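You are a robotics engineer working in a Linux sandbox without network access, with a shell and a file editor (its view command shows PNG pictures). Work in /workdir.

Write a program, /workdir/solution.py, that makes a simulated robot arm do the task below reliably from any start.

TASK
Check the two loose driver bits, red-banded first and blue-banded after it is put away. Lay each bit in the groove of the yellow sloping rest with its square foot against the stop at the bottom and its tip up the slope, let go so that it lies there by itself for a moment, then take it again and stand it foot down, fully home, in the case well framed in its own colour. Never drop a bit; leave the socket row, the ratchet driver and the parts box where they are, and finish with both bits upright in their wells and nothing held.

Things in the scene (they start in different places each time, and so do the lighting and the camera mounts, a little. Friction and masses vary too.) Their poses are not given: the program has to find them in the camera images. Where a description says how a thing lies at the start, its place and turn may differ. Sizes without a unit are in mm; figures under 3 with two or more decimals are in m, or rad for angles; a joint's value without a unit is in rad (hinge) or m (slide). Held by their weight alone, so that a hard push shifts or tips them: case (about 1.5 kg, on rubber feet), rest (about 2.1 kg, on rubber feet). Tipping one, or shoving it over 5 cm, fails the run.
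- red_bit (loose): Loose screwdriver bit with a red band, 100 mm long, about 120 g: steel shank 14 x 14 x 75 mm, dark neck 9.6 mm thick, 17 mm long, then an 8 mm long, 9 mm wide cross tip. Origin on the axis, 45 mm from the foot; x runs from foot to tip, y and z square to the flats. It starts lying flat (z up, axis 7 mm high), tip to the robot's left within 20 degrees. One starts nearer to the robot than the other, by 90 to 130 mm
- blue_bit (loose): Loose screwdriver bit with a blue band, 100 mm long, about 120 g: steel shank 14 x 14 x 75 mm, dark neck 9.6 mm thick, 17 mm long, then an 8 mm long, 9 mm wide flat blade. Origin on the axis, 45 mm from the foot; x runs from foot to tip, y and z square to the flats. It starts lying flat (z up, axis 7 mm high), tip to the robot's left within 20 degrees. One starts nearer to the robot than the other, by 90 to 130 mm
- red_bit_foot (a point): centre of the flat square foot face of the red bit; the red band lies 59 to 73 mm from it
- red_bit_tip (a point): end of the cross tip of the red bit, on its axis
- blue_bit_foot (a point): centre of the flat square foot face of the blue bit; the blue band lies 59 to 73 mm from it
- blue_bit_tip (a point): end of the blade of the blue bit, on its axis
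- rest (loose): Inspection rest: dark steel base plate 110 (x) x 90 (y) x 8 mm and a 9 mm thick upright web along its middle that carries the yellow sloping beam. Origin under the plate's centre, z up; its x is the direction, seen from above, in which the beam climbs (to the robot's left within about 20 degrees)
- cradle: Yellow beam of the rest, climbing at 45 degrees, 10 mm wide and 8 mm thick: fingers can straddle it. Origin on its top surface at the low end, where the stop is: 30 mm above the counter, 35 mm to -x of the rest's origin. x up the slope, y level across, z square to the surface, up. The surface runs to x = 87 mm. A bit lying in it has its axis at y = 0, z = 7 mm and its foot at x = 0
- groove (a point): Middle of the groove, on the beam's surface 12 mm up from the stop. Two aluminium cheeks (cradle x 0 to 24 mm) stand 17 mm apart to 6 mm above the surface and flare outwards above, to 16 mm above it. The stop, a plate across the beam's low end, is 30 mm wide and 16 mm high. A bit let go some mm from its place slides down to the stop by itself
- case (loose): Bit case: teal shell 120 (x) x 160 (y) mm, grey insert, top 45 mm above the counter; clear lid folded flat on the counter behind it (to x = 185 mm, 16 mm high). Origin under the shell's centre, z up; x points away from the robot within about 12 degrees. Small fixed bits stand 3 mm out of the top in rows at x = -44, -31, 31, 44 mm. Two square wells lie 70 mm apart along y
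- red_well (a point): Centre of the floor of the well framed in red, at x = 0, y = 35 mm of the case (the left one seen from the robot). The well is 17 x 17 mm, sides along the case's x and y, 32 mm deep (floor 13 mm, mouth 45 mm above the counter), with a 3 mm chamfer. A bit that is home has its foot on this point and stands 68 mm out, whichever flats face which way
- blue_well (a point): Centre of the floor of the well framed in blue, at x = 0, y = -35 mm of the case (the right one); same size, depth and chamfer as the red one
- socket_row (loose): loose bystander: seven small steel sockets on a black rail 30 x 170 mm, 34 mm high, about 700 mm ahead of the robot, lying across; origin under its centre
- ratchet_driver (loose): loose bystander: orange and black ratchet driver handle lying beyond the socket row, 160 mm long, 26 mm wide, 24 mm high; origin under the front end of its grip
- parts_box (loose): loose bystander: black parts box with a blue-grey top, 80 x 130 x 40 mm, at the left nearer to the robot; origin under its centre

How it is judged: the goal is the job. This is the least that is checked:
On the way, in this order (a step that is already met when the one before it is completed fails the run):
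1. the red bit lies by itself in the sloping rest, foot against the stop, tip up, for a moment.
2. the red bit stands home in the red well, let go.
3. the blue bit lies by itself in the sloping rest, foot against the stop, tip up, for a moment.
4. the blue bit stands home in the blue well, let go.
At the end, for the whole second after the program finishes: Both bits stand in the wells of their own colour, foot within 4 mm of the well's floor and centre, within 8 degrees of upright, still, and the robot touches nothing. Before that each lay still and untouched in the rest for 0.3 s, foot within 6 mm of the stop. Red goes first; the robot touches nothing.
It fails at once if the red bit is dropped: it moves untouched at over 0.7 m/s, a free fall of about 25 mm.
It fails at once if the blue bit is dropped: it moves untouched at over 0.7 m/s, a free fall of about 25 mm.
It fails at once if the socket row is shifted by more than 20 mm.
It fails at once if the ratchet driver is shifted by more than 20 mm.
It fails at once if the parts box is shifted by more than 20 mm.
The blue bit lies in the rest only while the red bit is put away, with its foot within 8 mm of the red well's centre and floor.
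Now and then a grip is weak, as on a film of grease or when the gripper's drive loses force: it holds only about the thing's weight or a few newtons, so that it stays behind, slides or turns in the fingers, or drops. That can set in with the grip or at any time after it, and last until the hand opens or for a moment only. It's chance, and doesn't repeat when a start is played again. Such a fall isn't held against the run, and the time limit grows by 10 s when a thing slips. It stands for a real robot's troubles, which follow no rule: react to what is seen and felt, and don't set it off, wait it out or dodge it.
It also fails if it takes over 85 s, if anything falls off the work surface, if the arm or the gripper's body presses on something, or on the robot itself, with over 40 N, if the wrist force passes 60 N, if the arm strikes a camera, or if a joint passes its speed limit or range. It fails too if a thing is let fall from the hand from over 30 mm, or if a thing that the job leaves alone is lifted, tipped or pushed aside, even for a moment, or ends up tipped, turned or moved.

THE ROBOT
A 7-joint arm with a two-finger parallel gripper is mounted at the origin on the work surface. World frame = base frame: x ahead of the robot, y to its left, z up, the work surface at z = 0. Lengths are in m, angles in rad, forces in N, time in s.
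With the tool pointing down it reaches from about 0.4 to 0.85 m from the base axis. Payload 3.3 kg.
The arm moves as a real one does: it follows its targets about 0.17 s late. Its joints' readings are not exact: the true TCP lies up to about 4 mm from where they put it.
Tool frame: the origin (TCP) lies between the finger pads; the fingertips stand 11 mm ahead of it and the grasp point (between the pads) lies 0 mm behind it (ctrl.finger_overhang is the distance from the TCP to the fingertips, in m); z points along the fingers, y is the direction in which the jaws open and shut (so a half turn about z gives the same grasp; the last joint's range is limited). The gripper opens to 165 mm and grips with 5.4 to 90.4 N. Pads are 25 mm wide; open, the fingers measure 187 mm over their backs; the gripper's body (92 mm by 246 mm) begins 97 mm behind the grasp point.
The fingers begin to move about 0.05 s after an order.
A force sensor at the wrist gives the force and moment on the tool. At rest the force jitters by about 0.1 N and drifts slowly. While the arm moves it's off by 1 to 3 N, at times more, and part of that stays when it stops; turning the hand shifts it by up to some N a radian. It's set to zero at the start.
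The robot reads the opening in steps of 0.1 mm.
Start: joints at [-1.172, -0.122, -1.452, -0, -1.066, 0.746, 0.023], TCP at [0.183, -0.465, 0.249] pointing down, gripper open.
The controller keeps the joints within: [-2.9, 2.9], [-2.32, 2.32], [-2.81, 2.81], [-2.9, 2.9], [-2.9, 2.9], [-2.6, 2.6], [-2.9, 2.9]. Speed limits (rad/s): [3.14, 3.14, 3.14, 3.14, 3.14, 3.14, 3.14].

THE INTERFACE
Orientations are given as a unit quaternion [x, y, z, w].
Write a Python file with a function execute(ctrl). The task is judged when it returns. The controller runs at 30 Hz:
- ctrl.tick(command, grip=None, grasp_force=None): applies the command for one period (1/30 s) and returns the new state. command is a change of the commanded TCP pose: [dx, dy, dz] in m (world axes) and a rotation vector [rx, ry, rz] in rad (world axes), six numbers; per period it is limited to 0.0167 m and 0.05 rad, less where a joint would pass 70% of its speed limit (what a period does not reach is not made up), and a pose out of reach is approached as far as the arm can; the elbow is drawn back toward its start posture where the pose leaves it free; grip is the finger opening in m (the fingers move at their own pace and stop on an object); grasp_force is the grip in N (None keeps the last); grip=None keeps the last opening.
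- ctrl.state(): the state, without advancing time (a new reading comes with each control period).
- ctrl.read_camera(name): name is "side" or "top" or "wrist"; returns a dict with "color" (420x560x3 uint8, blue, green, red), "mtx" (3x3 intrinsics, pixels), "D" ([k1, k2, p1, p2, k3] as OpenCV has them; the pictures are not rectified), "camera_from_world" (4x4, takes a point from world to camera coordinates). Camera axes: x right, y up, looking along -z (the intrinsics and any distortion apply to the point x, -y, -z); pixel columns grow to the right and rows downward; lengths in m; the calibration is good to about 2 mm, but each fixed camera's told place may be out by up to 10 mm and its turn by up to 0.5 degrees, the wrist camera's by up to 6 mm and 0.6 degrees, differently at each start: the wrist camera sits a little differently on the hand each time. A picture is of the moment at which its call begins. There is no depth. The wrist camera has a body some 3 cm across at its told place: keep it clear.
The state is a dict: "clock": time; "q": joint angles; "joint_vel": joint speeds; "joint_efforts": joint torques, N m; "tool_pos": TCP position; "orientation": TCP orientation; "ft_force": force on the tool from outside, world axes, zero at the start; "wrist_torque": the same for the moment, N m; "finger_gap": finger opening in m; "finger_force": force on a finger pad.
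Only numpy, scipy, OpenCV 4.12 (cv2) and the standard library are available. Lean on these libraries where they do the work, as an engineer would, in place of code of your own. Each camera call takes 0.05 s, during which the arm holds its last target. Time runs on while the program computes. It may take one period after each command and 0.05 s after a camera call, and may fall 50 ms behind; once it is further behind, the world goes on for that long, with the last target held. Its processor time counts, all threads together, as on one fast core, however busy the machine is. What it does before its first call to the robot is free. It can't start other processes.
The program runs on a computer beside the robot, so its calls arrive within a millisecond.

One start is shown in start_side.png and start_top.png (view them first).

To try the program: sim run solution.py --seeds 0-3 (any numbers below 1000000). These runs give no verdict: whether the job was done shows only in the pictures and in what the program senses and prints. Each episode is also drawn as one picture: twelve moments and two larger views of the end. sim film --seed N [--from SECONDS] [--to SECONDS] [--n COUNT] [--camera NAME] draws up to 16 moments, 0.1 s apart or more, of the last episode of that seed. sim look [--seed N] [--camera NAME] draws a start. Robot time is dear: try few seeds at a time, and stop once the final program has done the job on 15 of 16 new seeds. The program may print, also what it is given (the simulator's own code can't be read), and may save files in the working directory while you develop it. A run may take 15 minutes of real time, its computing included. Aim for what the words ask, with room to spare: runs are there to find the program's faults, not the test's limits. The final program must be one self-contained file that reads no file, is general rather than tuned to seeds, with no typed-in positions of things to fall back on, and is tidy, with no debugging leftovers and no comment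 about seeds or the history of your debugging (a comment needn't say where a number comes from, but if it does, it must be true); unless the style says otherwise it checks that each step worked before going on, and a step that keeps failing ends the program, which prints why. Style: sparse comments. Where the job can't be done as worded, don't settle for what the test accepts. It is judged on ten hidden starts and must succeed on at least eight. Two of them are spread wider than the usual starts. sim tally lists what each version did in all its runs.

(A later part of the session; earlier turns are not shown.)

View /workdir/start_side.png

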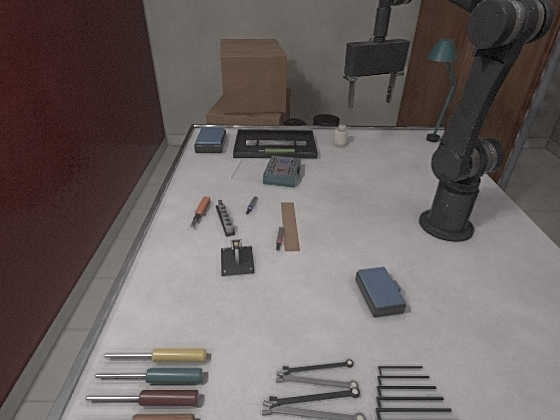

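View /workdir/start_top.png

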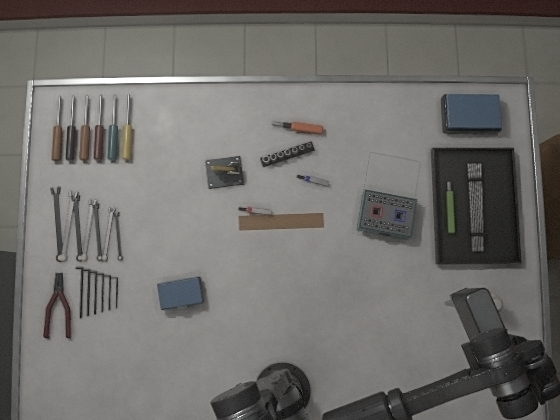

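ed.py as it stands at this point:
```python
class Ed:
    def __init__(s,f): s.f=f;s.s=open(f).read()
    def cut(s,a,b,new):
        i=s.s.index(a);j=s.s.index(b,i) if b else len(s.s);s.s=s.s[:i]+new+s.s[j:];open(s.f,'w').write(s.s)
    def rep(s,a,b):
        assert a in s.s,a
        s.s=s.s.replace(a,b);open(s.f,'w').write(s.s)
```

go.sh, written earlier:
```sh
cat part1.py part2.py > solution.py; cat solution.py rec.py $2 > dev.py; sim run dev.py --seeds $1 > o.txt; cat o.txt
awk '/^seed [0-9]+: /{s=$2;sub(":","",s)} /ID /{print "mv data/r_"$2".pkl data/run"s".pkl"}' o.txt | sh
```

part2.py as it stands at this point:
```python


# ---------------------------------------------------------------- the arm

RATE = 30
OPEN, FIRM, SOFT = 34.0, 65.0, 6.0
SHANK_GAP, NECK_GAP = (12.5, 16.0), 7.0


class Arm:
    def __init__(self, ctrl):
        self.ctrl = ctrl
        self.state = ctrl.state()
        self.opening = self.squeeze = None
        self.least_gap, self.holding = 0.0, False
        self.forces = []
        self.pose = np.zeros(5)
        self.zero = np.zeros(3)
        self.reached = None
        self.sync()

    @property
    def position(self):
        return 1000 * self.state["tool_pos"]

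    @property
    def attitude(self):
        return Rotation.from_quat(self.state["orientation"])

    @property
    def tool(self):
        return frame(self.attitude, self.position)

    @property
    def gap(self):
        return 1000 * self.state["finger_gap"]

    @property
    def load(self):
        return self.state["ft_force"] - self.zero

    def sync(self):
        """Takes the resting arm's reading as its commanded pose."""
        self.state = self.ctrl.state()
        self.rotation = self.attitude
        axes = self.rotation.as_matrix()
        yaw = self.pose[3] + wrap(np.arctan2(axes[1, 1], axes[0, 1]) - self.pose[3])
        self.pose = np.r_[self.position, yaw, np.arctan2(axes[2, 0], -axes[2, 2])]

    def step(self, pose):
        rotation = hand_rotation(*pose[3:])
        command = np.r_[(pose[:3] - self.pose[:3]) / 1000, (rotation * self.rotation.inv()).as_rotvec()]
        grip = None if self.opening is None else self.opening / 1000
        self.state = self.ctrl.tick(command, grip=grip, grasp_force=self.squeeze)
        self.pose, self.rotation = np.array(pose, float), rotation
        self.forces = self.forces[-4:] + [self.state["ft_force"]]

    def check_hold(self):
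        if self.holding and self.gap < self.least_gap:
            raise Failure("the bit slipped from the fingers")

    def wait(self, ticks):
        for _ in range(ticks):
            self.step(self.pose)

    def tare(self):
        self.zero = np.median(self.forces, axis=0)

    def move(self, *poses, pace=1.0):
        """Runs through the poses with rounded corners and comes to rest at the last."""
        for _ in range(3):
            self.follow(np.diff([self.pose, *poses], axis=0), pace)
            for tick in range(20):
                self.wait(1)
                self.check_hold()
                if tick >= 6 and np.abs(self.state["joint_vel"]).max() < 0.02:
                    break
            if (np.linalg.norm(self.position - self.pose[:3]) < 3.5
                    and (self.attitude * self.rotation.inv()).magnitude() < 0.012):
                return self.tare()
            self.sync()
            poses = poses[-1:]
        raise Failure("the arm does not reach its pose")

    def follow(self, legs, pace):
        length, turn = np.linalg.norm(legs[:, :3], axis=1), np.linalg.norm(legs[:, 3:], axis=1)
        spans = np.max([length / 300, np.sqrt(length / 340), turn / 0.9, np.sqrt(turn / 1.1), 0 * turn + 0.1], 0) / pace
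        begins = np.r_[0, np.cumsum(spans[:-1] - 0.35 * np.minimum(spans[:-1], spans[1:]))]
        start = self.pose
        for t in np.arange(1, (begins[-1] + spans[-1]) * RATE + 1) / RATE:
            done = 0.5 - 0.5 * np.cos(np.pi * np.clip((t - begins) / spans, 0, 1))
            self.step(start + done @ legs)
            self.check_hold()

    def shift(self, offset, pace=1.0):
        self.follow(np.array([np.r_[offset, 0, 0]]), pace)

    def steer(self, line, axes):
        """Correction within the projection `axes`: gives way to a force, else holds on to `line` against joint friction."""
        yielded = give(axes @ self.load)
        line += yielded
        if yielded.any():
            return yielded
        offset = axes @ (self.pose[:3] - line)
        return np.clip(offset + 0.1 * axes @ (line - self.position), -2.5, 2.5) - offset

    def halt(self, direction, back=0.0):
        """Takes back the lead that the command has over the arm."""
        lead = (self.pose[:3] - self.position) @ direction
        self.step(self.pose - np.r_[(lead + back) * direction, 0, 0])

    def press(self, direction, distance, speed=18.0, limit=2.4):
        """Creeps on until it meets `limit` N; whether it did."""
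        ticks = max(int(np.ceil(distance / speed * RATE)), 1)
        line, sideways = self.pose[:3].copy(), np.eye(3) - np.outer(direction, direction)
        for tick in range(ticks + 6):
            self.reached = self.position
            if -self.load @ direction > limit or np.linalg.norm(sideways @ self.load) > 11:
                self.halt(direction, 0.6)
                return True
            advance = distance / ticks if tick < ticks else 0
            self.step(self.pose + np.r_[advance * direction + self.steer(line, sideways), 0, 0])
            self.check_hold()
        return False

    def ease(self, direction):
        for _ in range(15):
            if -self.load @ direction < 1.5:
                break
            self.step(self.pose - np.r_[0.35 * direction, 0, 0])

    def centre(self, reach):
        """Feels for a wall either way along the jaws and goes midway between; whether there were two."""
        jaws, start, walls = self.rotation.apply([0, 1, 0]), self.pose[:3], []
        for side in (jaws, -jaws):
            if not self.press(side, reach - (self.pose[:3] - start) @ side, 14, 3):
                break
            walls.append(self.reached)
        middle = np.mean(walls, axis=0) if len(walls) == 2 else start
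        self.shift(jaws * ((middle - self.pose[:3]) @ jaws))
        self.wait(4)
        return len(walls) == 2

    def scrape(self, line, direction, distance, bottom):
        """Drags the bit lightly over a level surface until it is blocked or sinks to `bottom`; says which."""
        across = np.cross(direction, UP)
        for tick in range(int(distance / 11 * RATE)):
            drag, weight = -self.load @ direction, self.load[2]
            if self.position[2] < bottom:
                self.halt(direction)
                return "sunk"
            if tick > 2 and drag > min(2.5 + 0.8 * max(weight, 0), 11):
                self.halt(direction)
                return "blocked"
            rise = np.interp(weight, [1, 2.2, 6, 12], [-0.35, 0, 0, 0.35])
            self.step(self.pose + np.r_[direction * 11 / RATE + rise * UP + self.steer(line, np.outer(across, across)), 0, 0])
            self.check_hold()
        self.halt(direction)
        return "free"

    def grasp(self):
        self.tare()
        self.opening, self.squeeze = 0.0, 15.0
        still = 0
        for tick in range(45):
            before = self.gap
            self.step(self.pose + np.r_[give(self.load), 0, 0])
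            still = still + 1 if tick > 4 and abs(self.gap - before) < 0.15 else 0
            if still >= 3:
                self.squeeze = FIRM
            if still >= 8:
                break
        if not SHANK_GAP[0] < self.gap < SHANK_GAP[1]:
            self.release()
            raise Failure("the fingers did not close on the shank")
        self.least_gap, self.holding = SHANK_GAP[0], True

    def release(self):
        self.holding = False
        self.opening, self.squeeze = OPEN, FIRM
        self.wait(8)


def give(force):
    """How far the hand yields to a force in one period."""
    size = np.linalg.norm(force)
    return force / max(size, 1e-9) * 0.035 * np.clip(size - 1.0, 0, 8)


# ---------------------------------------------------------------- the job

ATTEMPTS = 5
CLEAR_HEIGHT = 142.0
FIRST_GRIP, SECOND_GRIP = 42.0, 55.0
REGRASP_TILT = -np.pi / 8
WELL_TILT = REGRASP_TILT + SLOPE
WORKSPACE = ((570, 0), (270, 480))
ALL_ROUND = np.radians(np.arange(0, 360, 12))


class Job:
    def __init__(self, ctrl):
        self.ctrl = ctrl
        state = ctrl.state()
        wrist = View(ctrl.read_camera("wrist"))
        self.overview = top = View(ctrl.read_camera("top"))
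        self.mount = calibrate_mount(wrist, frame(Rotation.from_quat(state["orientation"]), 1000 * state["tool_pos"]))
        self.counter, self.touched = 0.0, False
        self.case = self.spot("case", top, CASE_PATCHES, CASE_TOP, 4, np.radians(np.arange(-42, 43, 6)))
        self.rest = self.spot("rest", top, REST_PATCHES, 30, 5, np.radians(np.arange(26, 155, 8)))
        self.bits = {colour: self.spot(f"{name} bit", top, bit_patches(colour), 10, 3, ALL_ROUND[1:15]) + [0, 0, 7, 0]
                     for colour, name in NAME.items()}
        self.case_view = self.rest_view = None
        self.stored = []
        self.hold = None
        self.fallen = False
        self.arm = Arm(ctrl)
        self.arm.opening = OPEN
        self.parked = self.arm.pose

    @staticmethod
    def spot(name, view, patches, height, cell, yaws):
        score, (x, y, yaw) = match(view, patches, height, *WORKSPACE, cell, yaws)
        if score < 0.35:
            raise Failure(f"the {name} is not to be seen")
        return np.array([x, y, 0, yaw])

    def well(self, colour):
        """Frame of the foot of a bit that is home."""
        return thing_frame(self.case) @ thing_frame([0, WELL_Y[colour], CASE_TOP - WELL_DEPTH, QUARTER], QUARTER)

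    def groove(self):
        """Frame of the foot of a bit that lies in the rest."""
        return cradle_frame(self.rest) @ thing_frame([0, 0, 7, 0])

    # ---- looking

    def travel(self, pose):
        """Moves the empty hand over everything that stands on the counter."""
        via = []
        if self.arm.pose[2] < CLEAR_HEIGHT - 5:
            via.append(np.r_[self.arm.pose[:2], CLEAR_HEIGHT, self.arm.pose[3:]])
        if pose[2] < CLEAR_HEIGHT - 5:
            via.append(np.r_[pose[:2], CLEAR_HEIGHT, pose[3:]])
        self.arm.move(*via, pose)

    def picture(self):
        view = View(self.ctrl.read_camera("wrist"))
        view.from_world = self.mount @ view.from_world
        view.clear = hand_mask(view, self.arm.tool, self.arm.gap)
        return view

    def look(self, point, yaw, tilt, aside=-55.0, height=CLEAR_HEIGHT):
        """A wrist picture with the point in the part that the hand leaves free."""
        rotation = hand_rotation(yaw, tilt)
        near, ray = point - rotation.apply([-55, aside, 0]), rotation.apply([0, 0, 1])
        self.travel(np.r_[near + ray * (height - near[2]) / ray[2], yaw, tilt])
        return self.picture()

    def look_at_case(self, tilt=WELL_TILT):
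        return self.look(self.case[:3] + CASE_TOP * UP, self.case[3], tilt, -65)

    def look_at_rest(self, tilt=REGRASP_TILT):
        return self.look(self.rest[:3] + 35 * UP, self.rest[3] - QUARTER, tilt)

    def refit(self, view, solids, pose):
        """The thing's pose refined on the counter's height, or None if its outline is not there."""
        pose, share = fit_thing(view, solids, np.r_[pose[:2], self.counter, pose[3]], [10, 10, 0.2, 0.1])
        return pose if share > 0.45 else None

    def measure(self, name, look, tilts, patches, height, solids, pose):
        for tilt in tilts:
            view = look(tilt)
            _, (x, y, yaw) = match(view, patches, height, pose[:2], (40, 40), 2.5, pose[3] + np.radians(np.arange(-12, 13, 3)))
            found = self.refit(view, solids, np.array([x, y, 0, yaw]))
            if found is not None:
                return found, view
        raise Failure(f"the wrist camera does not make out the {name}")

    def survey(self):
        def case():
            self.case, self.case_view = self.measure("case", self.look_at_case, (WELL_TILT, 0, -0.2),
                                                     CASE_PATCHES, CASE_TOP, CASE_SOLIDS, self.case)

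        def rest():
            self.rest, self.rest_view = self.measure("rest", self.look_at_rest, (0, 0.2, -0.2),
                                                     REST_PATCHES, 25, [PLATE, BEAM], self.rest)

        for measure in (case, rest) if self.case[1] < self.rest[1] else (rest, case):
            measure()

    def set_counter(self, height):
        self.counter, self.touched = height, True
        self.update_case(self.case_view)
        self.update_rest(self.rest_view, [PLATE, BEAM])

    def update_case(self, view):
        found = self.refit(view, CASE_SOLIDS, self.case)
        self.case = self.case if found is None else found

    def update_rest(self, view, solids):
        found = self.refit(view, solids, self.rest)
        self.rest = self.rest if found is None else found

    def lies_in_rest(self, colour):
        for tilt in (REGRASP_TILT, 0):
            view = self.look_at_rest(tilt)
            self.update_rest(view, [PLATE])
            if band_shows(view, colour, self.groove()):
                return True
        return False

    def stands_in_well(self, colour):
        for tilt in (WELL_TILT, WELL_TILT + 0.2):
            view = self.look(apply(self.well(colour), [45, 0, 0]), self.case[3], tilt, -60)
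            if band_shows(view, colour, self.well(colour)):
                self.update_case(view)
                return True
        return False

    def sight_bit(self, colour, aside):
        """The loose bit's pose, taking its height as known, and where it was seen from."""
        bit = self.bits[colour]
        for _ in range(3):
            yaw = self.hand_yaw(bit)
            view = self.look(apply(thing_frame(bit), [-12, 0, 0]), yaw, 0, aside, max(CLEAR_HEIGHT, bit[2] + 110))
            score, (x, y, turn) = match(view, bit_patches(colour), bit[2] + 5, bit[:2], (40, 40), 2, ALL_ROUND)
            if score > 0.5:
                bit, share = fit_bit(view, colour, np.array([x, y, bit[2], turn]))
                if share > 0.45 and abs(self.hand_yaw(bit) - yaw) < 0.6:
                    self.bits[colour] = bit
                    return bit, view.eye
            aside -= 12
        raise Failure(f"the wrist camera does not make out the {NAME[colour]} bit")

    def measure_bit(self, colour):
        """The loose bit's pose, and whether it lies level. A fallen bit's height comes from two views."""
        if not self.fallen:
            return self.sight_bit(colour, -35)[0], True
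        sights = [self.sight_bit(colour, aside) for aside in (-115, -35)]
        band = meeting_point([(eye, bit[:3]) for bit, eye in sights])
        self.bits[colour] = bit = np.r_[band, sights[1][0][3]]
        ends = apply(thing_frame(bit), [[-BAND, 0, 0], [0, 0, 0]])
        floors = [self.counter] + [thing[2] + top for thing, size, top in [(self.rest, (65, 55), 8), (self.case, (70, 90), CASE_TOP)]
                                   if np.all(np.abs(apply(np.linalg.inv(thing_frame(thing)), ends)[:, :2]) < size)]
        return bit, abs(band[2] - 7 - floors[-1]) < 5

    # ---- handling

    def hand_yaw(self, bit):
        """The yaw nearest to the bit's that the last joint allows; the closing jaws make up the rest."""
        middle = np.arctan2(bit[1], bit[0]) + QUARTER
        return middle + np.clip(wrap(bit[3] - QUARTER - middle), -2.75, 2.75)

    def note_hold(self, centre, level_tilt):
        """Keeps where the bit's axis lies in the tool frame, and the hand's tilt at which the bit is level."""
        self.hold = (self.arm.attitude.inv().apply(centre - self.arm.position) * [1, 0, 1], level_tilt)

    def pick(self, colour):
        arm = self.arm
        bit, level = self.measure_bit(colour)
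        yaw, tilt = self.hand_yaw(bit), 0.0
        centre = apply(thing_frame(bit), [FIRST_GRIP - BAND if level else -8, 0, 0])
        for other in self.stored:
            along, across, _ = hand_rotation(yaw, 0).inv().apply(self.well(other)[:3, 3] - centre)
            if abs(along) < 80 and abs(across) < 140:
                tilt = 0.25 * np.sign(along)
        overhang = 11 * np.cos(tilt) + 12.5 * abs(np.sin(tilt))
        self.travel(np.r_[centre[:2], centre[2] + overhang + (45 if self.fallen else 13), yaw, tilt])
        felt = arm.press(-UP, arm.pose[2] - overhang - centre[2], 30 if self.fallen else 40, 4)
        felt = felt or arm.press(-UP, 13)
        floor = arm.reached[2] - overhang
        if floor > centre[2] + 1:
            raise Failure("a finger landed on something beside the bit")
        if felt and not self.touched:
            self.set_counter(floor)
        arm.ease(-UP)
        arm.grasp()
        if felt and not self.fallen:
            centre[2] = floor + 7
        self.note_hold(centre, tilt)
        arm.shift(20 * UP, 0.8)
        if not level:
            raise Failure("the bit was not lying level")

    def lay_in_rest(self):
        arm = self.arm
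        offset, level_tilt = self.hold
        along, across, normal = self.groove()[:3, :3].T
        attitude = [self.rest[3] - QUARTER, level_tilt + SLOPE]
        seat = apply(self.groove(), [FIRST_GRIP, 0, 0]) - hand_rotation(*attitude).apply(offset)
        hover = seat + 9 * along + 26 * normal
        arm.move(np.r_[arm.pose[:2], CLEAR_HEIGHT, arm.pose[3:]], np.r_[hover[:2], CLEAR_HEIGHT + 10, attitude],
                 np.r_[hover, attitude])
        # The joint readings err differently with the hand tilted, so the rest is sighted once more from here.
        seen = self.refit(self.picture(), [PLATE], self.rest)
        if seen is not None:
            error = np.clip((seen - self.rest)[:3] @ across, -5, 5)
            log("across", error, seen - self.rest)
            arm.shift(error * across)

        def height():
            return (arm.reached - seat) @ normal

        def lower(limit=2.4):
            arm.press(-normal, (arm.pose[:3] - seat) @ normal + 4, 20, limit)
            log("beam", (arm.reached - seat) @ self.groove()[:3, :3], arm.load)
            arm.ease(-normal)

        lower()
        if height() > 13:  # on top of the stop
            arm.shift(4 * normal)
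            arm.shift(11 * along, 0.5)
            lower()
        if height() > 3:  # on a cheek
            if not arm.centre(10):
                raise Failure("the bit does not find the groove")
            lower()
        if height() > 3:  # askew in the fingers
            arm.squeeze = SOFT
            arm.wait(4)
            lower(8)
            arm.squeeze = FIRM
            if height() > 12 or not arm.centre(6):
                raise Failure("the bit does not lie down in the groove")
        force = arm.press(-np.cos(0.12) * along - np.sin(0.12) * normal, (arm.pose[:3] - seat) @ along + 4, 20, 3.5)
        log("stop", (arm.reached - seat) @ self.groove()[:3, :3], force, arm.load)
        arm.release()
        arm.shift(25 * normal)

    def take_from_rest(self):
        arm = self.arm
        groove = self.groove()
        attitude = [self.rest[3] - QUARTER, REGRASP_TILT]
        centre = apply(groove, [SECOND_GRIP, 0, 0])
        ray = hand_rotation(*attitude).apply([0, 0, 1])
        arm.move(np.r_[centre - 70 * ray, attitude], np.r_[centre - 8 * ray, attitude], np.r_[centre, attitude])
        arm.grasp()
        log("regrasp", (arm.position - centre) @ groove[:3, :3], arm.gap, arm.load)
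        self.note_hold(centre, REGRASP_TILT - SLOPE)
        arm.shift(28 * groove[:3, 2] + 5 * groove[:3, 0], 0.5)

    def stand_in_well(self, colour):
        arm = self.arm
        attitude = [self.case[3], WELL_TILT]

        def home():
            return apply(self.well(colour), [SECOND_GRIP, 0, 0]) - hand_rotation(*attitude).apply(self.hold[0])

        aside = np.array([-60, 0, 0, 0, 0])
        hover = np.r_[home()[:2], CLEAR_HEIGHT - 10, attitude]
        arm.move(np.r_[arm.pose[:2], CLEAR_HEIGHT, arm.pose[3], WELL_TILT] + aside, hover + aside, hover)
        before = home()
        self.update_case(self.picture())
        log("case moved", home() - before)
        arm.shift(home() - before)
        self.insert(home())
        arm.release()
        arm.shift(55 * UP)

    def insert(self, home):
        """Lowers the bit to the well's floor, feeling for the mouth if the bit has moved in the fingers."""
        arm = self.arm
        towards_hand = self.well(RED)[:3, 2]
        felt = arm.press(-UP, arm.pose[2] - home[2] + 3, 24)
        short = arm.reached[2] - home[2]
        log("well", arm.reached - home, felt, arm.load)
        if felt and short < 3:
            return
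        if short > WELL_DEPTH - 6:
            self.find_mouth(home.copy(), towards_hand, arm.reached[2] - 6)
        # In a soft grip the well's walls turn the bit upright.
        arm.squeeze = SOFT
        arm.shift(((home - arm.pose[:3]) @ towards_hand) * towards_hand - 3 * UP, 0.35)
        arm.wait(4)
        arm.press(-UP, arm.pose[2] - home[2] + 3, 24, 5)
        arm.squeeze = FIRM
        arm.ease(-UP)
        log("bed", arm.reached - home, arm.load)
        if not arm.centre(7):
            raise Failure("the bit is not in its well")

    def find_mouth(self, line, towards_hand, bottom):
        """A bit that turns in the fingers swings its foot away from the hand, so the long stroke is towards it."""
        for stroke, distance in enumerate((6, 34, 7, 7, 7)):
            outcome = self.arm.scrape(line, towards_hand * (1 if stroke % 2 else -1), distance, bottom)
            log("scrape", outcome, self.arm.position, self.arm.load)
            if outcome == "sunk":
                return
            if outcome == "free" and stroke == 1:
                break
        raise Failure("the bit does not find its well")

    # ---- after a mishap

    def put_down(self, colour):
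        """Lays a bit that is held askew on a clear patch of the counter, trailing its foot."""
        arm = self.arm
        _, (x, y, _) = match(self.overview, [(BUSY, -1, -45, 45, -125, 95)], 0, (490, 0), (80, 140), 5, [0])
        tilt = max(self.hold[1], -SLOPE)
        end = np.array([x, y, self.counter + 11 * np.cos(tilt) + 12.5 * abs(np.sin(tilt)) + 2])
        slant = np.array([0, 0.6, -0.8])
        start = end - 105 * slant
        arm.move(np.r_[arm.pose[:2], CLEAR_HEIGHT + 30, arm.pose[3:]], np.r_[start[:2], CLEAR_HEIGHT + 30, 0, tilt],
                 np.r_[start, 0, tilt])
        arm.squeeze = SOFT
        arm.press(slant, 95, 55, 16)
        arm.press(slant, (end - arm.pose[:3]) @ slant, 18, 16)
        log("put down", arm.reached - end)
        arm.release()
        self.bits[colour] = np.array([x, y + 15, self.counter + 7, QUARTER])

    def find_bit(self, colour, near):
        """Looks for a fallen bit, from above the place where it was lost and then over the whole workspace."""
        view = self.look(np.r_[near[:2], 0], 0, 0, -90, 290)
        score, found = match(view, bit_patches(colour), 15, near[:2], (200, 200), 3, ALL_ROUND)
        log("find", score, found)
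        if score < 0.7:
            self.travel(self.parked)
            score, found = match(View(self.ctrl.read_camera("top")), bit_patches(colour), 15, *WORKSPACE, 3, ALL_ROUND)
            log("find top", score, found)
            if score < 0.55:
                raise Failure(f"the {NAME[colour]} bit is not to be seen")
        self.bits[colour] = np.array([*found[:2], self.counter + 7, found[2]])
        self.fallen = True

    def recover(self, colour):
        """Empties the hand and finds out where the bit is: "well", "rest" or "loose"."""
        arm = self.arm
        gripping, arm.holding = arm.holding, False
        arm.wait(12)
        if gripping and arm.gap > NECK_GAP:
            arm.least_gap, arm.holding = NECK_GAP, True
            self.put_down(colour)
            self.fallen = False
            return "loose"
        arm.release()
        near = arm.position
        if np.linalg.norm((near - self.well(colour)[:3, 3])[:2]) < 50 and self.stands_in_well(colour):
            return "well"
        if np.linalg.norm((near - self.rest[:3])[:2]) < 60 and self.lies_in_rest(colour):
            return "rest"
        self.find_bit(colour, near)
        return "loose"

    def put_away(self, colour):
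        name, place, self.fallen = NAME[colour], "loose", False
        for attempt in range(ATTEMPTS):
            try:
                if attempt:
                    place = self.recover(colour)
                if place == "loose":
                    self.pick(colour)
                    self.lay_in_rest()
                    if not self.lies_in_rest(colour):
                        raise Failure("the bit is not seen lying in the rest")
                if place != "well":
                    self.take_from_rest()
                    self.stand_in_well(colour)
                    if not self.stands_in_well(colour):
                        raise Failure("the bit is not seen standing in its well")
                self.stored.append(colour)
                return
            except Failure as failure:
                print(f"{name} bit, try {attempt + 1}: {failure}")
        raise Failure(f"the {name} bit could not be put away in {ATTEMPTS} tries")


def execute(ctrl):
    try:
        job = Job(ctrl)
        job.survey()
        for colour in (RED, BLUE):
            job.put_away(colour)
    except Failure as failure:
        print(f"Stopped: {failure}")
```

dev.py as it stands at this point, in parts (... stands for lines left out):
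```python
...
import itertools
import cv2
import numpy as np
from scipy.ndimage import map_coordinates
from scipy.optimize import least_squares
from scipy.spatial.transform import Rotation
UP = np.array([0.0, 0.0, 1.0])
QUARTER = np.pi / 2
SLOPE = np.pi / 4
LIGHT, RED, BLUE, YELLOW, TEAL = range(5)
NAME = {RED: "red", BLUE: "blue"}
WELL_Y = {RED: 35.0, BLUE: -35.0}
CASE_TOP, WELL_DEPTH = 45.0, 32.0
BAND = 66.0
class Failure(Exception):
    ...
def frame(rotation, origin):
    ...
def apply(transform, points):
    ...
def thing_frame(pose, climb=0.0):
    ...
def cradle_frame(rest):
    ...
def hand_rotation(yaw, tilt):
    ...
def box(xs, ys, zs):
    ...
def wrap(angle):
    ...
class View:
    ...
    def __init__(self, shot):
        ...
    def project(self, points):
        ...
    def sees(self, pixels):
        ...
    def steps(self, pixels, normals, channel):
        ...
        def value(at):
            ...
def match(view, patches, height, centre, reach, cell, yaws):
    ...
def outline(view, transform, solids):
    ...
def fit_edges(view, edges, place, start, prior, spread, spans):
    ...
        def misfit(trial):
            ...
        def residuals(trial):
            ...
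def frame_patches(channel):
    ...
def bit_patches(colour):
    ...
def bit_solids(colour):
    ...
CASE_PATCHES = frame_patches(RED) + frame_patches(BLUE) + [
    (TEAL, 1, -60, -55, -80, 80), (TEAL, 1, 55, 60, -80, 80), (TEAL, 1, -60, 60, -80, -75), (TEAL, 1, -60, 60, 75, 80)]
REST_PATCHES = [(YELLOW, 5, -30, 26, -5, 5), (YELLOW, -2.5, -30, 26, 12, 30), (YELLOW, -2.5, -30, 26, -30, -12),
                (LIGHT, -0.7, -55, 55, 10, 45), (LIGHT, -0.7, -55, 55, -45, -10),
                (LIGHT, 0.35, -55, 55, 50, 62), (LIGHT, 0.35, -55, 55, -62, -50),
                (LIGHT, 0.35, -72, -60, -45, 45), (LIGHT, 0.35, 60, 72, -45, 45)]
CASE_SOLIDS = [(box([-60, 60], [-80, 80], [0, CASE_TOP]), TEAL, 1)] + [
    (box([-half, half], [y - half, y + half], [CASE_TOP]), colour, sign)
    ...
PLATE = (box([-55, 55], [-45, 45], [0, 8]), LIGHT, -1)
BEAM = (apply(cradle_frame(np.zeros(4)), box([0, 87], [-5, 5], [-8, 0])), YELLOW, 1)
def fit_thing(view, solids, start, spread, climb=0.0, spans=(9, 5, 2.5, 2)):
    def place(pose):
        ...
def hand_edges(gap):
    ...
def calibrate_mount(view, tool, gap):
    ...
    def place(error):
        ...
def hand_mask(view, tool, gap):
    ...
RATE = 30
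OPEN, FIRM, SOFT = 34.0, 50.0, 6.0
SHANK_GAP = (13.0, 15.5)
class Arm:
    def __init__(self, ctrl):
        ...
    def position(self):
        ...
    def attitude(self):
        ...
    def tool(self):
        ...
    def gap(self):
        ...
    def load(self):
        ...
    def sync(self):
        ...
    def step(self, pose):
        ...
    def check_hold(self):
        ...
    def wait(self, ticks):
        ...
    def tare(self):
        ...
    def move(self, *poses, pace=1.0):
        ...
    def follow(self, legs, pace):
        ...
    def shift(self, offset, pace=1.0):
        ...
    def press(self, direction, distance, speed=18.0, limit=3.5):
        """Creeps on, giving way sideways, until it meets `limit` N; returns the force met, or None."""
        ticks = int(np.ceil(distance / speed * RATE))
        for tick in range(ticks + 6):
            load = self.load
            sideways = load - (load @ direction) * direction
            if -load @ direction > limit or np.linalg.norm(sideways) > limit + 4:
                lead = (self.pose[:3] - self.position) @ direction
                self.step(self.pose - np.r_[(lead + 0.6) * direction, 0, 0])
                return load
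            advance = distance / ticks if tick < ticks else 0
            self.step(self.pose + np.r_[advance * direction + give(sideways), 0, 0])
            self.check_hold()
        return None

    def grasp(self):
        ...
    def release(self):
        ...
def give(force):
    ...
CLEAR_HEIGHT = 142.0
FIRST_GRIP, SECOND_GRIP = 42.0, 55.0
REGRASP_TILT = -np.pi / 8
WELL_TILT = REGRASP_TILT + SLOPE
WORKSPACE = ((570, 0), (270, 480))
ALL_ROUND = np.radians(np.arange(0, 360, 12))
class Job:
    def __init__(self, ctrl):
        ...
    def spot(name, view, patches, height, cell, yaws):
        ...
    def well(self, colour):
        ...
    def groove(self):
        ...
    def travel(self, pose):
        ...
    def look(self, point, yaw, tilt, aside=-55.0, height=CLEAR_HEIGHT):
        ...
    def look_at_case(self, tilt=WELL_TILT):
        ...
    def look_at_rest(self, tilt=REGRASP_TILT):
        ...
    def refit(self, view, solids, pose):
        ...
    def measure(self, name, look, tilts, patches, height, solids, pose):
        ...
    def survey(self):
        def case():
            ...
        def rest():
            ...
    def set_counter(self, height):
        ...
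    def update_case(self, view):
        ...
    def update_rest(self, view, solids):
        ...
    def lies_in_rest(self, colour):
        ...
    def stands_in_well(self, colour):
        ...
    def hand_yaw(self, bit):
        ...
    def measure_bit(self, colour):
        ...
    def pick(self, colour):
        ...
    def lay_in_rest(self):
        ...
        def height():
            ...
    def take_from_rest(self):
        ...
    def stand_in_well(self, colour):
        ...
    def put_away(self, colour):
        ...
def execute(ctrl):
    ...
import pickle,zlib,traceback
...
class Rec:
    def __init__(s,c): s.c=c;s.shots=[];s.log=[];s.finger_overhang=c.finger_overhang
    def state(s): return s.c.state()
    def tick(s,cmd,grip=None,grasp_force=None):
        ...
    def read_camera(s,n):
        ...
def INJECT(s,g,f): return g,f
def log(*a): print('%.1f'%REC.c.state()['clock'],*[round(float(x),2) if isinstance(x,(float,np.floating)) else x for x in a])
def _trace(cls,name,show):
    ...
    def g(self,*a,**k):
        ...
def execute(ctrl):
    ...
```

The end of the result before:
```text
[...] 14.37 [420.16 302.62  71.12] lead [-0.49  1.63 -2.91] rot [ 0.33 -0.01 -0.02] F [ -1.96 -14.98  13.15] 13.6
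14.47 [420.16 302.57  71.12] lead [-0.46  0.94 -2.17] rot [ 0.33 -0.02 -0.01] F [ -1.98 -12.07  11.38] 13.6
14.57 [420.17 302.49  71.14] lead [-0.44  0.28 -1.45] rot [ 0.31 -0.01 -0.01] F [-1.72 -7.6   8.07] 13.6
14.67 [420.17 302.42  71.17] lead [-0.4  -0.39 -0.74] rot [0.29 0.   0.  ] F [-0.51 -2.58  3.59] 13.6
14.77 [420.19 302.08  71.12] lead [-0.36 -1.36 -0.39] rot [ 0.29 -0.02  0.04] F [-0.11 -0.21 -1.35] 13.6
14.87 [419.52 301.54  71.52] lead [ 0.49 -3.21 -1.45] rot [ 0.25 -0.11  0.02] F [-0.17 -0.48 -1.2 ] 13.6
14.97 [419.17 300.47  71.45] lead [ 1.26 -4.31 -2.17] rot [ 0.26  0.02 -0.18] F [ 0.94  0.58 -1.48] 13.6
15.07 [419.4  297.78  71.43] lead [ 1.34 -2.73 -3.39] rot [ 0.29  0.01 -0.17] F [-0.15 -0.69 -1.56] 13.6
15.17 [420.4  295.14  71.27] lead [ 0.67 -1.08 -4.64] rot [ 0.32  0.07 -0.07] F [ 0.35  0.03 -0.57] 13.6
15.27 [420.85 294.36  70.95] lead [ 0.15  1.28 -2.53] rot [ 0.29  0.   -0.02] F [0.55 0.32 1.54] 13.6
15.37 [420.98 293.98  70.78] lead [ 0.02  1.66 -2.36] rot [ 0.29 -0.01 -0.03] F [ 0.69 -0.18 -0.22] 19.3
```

```bash
cd /workdir; python3 - <<'E'
from ed import *
e=Ed('part2.py')
e.cut("    def steer(","    def halt","")
e.rep("        line, sideways = self.pose[:3].copy(), np.eye(3) - np.outer(direction, direction)\n","")
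e.rep('''            if -self.load @ direction > limit or np.linalg.norm(sideways @ self.load) > 11:''','''            against = -self.load @ direction
            sideways = self.load + against * direction
            if against > limit or np.linalg.norm(sideways) > 11:''')
e.rep("self.steer(line, sideways)","give(sideways)")
e.rep('''            self.step(self.pose + np.r_[direction * 11 / RATE + rise * UP + self.steer(line, np.outer(across, across)), 0, 0])''','''            line += give(across * (self.load @ across))
            steer = np.clip(0.1 * (line - self.position) @ across, -0.3, 0.3)
            self.step(self.pose + np.r_[direction * 11 / RATE + rise * UP + steer * across, 0, 0])''')
e.rep('''Drags the bit lightly over a level surface until''','''Drags the bit lightly along a level line until''')
e.cut("            for tick in range(20):","            self.sync()",'''            for tick in range(24):
                self.wait(1)
                self.check_hold()
                miss = np.linalg.norm(self.position - self.pose[:3])
                if tick >= 6 and miss < 2.5 and np.abs(self.state["joint_vel"]).max() < 0.02:
                    break
            if miss < 6 and (self.attitude * self.rotation.inv()).magnitude() < 0.02:
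                return self.tare()
''')
e.rep("@ normal + 4, 20, limit)","@ normal + 4, 18, limit)")
e.rep('''force, arm.load)
''','''force, arm.load)
        if height() > 2:
            arm.press(-normal, 7, 14, max(arm.load @ normal, 0) + 2.4)
            log("again", height())
''')
e.rep('''            self.find_mouth(home.copy(), towards_hand, arm.reached[2] - 6)''','''            self.find_mouth(home, shifted=abs(short - WELL_DEPTH - 0.8) > 1.5)''')
e.cut("    def find_mouth","    # ---- after a mishap",'''    def find_mouth(self, home, shifted):
        """Scrapes over the well. A bit that turns in the fingers swings its foot away from the hand."""
        arm = self.arm
        _, across, towards_hand = self.well(RED)[:3, :3].T
        bottom, end = arm.reached[2] - 6, 0
        lanes = [(0, -7), (0, 32)] + ([] if shifted else [(2.8, -7), (-2.8, 8)])
        for lane, end in lanes:
            line = home + lane * across
            travel = end - (arm.position - home) @ towards_hand
            direction = np.sign(travel) * towards_hand
            outcome = arm.scrape(line, direction, abs(travel), bottom)
            log("scrape", lane, end, outcome, arm.position - home, arm.load)
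            if outcome == "blocked" and end > 0:
                for side in (-1, 1, -1):
                    if outcome != "sunk":
                        outcome = arm.scrape(line, side * direction, 7, bottom)
                        log("  scrape", outcome, arm.position - home, arm.load)
            if outcome == "sunk":
                return
        raise Failure("the bit does not find its well")

''')
e.rep("bottom, end = arm.reached[2] - 6, 0","bottom = arm.reached[2] - 6")
E
sh go.sh 4-11
```

```text
seed 4: ran (59.61 s, 0.44 s of it while the program computed)
  peaks (forces smoothed over 0.04 s; joint_speed as a share of its limit): {'wrist_N': 8.21, 'joint_speed': 0.45}
  printed:
    7.1 measure_bit (array([664.77,  76.27,   7.  ,   1.64]), True)
    10.2 set_counter -1.43 [543.33 338.82  -1.19  -0.13] [ 643.78 -168.8    -1.43    1.32]
    13.8 across -1.49 [2.13 2.29 0.02 0.  ]
    15.7 beam [ 9.7  -2.22 -0.27] [-1.51 -2.91  3.63]
    16.5 stop [ 1.79 -2.02  3.26] True [1.3  1.63 4.61]
    17.1 again -0.29
    20.1 lies_in_rest True [ 643.18 -169.32   -1.47    1.32]
    22.4 regrasp [ 1.06 -1.11  2.5 ] 13.57 [1.27 0.01 0.74]
    26.6 case moved [ 0.18 -0.2  -0.2 ]
    29.7 well [ 0.58 -1.21  0.93] True [-0.87 -1.66  4.78]
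    31.8 stands_in_well True [543.45 338.55  -1.3   -0.13]
    33.8 measure_bit (array([540.88,  43.71,   7.  ,   1.67]), True)
    40.5 across -1.96 [2.76 2.85 0.07 0.  ]
    42.3 beam [ 9.87 -2.76  0.1 ] [-1.76 -3.31  4.47]
    43.1 stop [ 2.18 -2.33  3.21] True [2.36 2.14 3.95]
    43.8 again 0.15
    46.8 lies_in_rest True [ 643.07 -169.61   -1.48    1.31]
    49.1 regrasp [ 1.06 -1.1   2.49] 13.57 [0.88 0.08 0.61]
    53.1 case moved [-0.2   0.53 -0.02]
    56.2 well [ 0.52 -1.26  0.73] True [-1.06 -1.44  4.58]
    58.3 stands_in_well True [543.28 339.11  -1.17  -0.13]
    ID 2276524404
seed 5: ran (58.43 s, 0.49 s of it while the program computed)
  peaks (forces smoothed over 0.04 s; joint_speed as a share of its limit): {'wrist_N': 12.38, 'joint_speed': 0.53}
  printed:
    7.3 measure_bit (array([536.93,  -5.88,   6.99,   1.16]), True)
    10.4 set_counter -1.44 [ 547.7  -248.43   -1.14   -0.18] [436.91 218.94  -1.37   1.44]
    13.9 across -1.46 [ 2.04  4.29 -0.03  0.  ]
    15.8 beam [ 9.97 -2.1  -0.63] [-1.4  -3.52  3.7 ]
    16.6 stop [ 2.5  -2.67  2.97] True [1.69 1.95 4.58]
    17.1 again -0.7
    20.1 lies_in_rest True [436.77 218.1   -1.47   1.44]
    22.4 regrasp [ 0.99 -1.02  2.49] 13.57 [ 0.27  0.36 -0.32]
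    26.2 case moved [ 0.41 -0.14 -0.19]
    29.2 well [ 0.51 -1.28  0.81] True [0.01 0.54 4.82]
    31.4 stands_in_well True [ 547.63 -248.66   -1.3    -0.18]
    33.4 measure_bit (array([611.87,  56.43,   6.99,   1.7 ]), True)
    40.0 across -1.48 [ 1.45 -0.32  0.06  0.01]
    42.0 beam [10.08 -1.98 -0.97] [-0.12 -0.19  0.03]
    42.6 stop [ 3.85 -3.06 -1.71] True [0.36 0.42 8.41]
    45.6 lies_in_rest True [436.75 218.12  -1.47   1.44]
    47.9 regrasp [ 0.99 -1.06  2.48] 13.57 [ 0.61  0.14 -0.47]
    51.9 case moved [0. 0. 0.]
    55.0 well [ 0.51 -1.29  0.82] True [ 0.08 -0.12  5.04]
    57.1 stands_in_well True [ 547.64 -248.15   -1.24   -0.18]
    ID 2277085149
seed 6: ran (64.48 s, 0.53 s of it while the program computed)
  peaks (forces smoothed over 0.04 s; joint_speed as a share of its limit): {'wrist_N': 9.41, 'joint_speed': 0.62}
  printed:
    6.9 measure_bit (array([518.8 , 153.81,   6.99,   1.31]), True)
    10.0 set_counter -1.41 [594.1  299.6   -1.19  -0.07] [ 484.08 -187.02   -1.45    1.49]
    13.7 across -1.77 [1.93 1.88 0.08 0.01]
    15.6 beam [ 9.91 -2.43  0.67] [-1.41 -4.06  4.57]
    16.4 stop [ 1.27 -2.12  3.65] True [1.49 2.52 5.06]
    16.9 again 0.71
    19.9 lies_in_rest True [ 482.89 -188.08   -1.48    1.49]
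    22.3 regrasp [ 0.85 -0.85  2.54] 13.92 [0.48 0.01 0.2 ]
    red bit, try 1: the bit slipped from the fingers
    25.3 lies_in_rest True [ 482.93 -188.05   -1.47    1.49]
    27.6 regrasp [ 0.92 -0.89  2.64] 13.57 [-0.15  0.1   0.5 ]
    31.7 case moved [ 0.21 -0.25 -0.16]
    34.8 well [ 0.58 -1.24  0.9 ] True [-0.82 -1.28  4.57]
    37.0 stands_in_well True [594.17 299.24  -1.35  -0.07]
    39.0 measure_bit (array([450.96,  55.95,   6.99,   1.55]), True)
    45.5 across -2.84 [3.04 2.42 0.13 0.01]
    47.4 beam [ 9.91 -3.49  0.2 ] [-1.07 -3.45  3.87]
    48.2 stop [ 2.59 -3.31  3.13] True [1.45 2.52 4.73]
    48.7 again 0.18
    51.7 lies_in_rest True [ 482.98 -187.87   -1.48    1.49]
    54.0 regrasp [ 0.91 -0.92  2.6 ] 13.57 [0.35 0.02 0.67]
    57.9 case moved [-0.04  0.73  0.01]
    61.0 well [ 0.5  -1.31  1.07] True [-0.52 -0.62  3.99]
    63.1 stands_in_well True [594.   299.84  -1.24  -0.07]
    ID 1716979322
seed 7: ran (62.67 s, 0.8 s of it while the program computed)
  peaks (forces smoothed over 0.04 s; joint_speed as a share of its limit): {'wrist_N': 9.51, 'joint_speed': 0.54}
  printed:
    8.5 measure_bit (array([ 418.77, -120.87,    7.  ,    1.39]), True)
    11.6 set_counter -1.49 [ 452.07 -300.18   -1.19    0.13] [518.07 373.97  -1.48   1.4 ]
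    15.8 across -0.77 [ 1.03  1.46 -0.06  0.  ]
    17.8 beam [10.01 -1.37 -0.82] [-0.89 -2.46  3.02]
    18.6 stop [ 2.28 -1.16  2.22] True [0.37 4.83 2.17]
    19.0 again -0.84
    22.0 lies_in_rest True [518.18 373.51  -1.51   1.4 ]
    24.3 regrasp [ 0.94 -0.48  3.28] 13.57 [-0.86 -1.11  0.9 ]
    28.7 case moved [ 0.59  0.01 -0.15]
    31.9 well [ 0.48 -1.28  0.5 ] True [ 0.44 -0.28  4.2 ]
    34.0 stands_in_well True [ 452.16 -300.41   -1.37    0.13]
    35.9 measure_bit (array([608.49, -76.99,   7.  ,   1.8 ]), True)
    43.1 across -0.57 [0.84 1.55 0.01 0.  ]
    45.1 beam [10.03 -1.09 -0.96] [ 0.25 -0.16 -0.04]
    46.0 stop [-1.63 -1.66 -2.74] False [0.97 1.11 2.57]
    49.0 lies_in_rest True [518.14 373.62  -1.52   1.4 ]
    51.3 regrasp [ 0.92 -0.45  3.28] 13.57 [-0.88 -1.18  0.86]
    55.9 case moved [ 0.05  0.48 -0.03]
    59.0 well [ 0.48 -1.29  0.54] True [0.01 0.07 4.45]
    61.3 stands_in_well True [ 452.03 -300.01   -1.19    0.13]
    ID 2187734459
seed 8: ran (60.23 s, 0.53 s of it while the program computed)
  peaks (forces smoothed over 0.04 s; joint_speed as a share of its limit): {'wrist_N': 9.49, 'joint_speed': 0.56}
  printed:
    7.0 measure_bit (array([434.16,  42.56,   6.99,   1.76]), True)
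    10.0 set_counter -1.49 [442.41 372.4   -1.18  -0.05] [ 516.65 -180.83   -1.51    1.74]
    13.5 across -1.65 [1.21 2.71 0.06 0.01]
    15.3 beam [ 9.66 -2.15  1.26] [-0.16 -4.55  4.57]
    16.1 stop [ 1.36 -1.76  4.37] True [0.71 2.54 4.88]
    16.6 again 1.3
    19.6 lies_in_rest True [ 515.52 -181.85   -1.56    1.74]
    21.9 regrasp [ 0.83 -0.7   2.77] 13.57 [ 0.42 -0.14  0.16]
    26.3 case moved [ 0.31 -0.29 -0.3 ]
    29.3 well [ 0.57 -1.39  1.07] True [ 0.01 -0.8   4.19]
    31.5 stands_in_well True [442.54 372.07  -1.43  -0.05]
    34.1 measure_bit (array([675.28, -34.83,   6.99,   1.15]), True)
    40.9 across -2.93 [2.35 3.62 0.1  0.01]
    42.9 beam [ 9.87 -3.26 -0.12] [-0.04 -2.61  2.83]
    43.7 stop [ 1.6  -3.1   3.13] True [-0.34  1.81  3.6 ]
    44.2 again -0.17
    47.2 lies_in_rest True [ 515.5  -181.87   -1.56    1.74]
    49.5 regrasp [ 0.83 -0.72  2.76] 13.57 [ 0.45 -0.14  0.53]
    53.6 case moved [-0.18  0.32  0.12]
    56.7 well [ 0.61 -1.19  1.01] True [-1.02 -1.87  6.09]
    58.9 stands_in_well True [442.38 372.44  -1.12  -0.05]
    ID 2294203811
seed 9: ran (61.58 s, 0.52 s of it while the program computed)
  peaks (forces smoothed over 0.04 s; joint_speed as a share of its limit): {'wrist_N': 9.32, 'joint_speed': 0.51}
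  printed:
    7.5 measure_bit (array([462.16, -10.46,   6.99,   1.42]), True)
    10.6 set_counter -1.47 [ 579.02 -214.33   -1.23    0.17] [452.   227.84  -1.38   1.73]
    14.1 across -1.76 [ 2.02 -1.44 -0.03  0.01]
    16.0 beam [ 9.84 -2.07 -0.22] [-0.44 -3.74  3.6 ]
    16.8 stop [ 2.36 -1.44  2.75] True [-0.59  1.83  3.15]
    17.3 again -0.25
    20.3 lies_in_rest True [451.93 226.91  -1.49   1.73]
    22.6 regrasp [ 1.   -0.66  2.56] 13.57 [ 0.06  0.36 -0.03]
    26.3 case moved [ 0.58  0.3  -0.08]
    28.0 well [ 0.56 -1.33 33.03] True [-0.39 -0.17  9.74]
    28.8 scrape 0 -7 free [-0.42  4.73 33.51] [-0.67 -2.82  4.46]
    29.9 scrape 0 32 blocked [ 1.39 -7.13 31.16] [0.14 2.46 1.51]
    30.6   scrape free [-0.04 -5.94 27.18] [0.03 0.05 0.03]
    30.7   scrape sunk [ 0.43 -6.44 26.75] [0.51 0.22 0.2 ]
    32.6 bed [ 0.67 -0.81  1.65] [ 0.9  -0.04  1.26]
    35.6 stands_in_well True [ 579.27 -214.4    -1.37    0.17]
    37.5 measure_bit (array([552.37,  81.95,   6.99,   1.41]), True)
    44.1 across -2.0 [ 2.13 -0.62  0.07  0.01]
    46.1 beam [10.02 -2.19 -0.9 ] [-0.17 -0.25  0.13]
    46.4 stop [ 8.81 -2.55 -1.39] True [-0.24 -2.07  5.66]
    49.4 lies_in_rest True [451.9  226.96  -1.49   1.73]
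    51.7 regrasp [ 0.99 -0.65  2.56] 13.57 [0.25 0.03 0.04]
    55.6 case moved [ 0.16  0.77 -0.05]
    58.7 well [ 0.52 -1.25  1.1 ] True [-0.05  0.07  3.32]
    60.3 stands_in_well True [ 579.04 -213.98   -1.26    0.17]
    ID 813113246
seed 10: ran (60.25 s, 0.48 s of it while the program computed)
  peaks (forces smoothed over 0.04 s; joint_speed as a share of its limit): {'wrist_N': 9.25, 'joint_speed': 0.53}
  printed:
    7.9 measure_bit (array([476.51,   0.22,   6.99,   1.41]), True)
    11.0 set_counter -1.46 [564.39 328.47  -1.22   0.14] [ 618.22 -170.41   -1.42    1.36]
    14.4 across -1.46 [ 2.18  3.14 -0.06  0.  ]
    16.3 beam [ 9.96 -2.27  0.67] [-1.67 -4.07  3.92]
    17.1 stop [ 1.62 -1.92  4.05] True [1.25 1.29 4.45]
    17.8 again 0.65
    20.8 lies_in_rest True [ 617.26 -171.29   -1.49    1.36]
    23.1 regrasp [ 1.07 -1.16  2.57] 13.57 [ 0.14 -0.05  0.46]
    27.2 case moved [ 0.25 -0.02 -0.21]
    30.3 well [ 0.55 -1.26  0.88] True [-0.45 -1.28  4.7 ]
    32.5 stands_in_well True [564.49 328.14  -1.35   0.14]
    34.5 measure_bit (array([447.  ,  77.3 ,   6.99,   1.25]), True)
    41.1 across -2.2 [3.13 3.99 0.02 0.  ]
    43.1 beam [ 9.96 -2.99 -0.21] [-1.22 -1.97  2.18]
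    43.8 stop [ 2.51 -2.7   2.66] True [2.2  2.29 4.88]
    44.5 again -0.23
    47.5 lies_in_rest True [ 617.32 -171.15   -1.49    1.36]
    49.8 regrasp [ 1.06 -1.14  2.57] 13.57 [0.27 0.21 0.5 ]
    53.7 case moved [-0.16  0.77 -0.02]
    56.8 well [ 0.57 -1.29  0.98] True [-0.65 -0.68  4.52]
    59.0 stands_in_well True [564.29 328.71  -1.21   0.14]
    ID 2732424406
seed 11: ran (63.26 s, 0.53 s of it while the program computed)
  peaks (forces smoothed over 0.04 s; joint_speed as a share of its limit): {'wrist_N': 9.17, 'joint_speed': 0.54}
  printed:
    6.5 measure_bit (array([467.73,  19.44,   7.  ,   1.52]), True)
    9.6 set_counter -1.47 [602.96 227.43  -1.23  -0.15] [ 432.98 -305.63   -1.47    1.28]
    13.2 across -1.73 [2.43 2.14 0.02 0.  ]
    15.1 beam [10.07 -2.56  0.78] [-1.78 -2.69  4.09]
    15.9 stop [ 1.61 -2.66  3.7 ] True [1.68 1.67 4.14]
    16.4 again 0.77
    19.4 lies_in_rest True [ 432.24 -303.52   -1.42    1.28]
    21.7 regrasp [ 1.03 -1.17  2.52] 13.69 [ 0.37 -0.01  0.54]
    26.0 case moved [ 0.15 -0.15 -0.14]
    27.7 well [ 0.69 -1.12 34.63] True [-1.69 -2.13  8.17]
    28.4 scrape 0 -7 free [ 0.44  5.11 35.14] [-0.12 -0.04 -0.17]
    29.1 scrape 0 32 blocked [ 1.5  -0.9  32.52] [1.31 3.49 1.26]
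    29.7   scrape free [-0.79  0.11 28.48] [1.24 0.41 0.77]
    29.8   scrape sunk [-0.76  0.27 28.01] [1.22 0.7  0.27]
    31.5 bed [-0.67 -0.2   2.76] [ 2.41  1.55 -0.04]
    35.3 stands_in_well True [602.95 227.08  -1.35  -0.15]
    37.1 measure_bit (array([543.64,  52.45,   7.  ,   1.59]), True)
    44.0 across -3.03 [ 3.18  0.09 -0.04  0.  ]
    45.8 beam [10.02 -3.93  1.47] [-1.85 -3.6   4.38]
    46.7 stop [ 0.18 -3.72  4.45] True [0.91 1.19 4.43]
    47.3 again 1.43
    50.3 lies_in_rest True [ 431.42 -306.22   -1.5     1.29]
    52.6 regrasp [ 1.01 -1.17  2.5 ] 13.57 [ 0.47 -0.1   0.43]
    56.7 case moved [0.   0.38 0.07]
    59.8 well [ 0.58 -1.27  0.9 ] True [-0.84 -0.31  4.62]
    62.0 stands_in_well True [602.84 227.59  -1.15  -0.15]
    ID 1721318624
seed 4 drawn, picture: /workdir/pics/film_70_4.png
seed 5 drawn, picture: /workdir/pics/film_70_5.png
seed 6 drawn, picture: /workdir/pics/film_70_6.png
seed 7 drawn, picture: /workdir/pics/film_70_7.png
seed 8 drawn, picture: /workdir/pics/film_70_8.png
seed 9 drawn, picture: /workdir/pics/film_70_9.png
seed 10 drawn, picture: /workdir/pics/film_70_10.png
seed 11 drawn, picture: /workdir/pics/film_70_11.png
8 run
```

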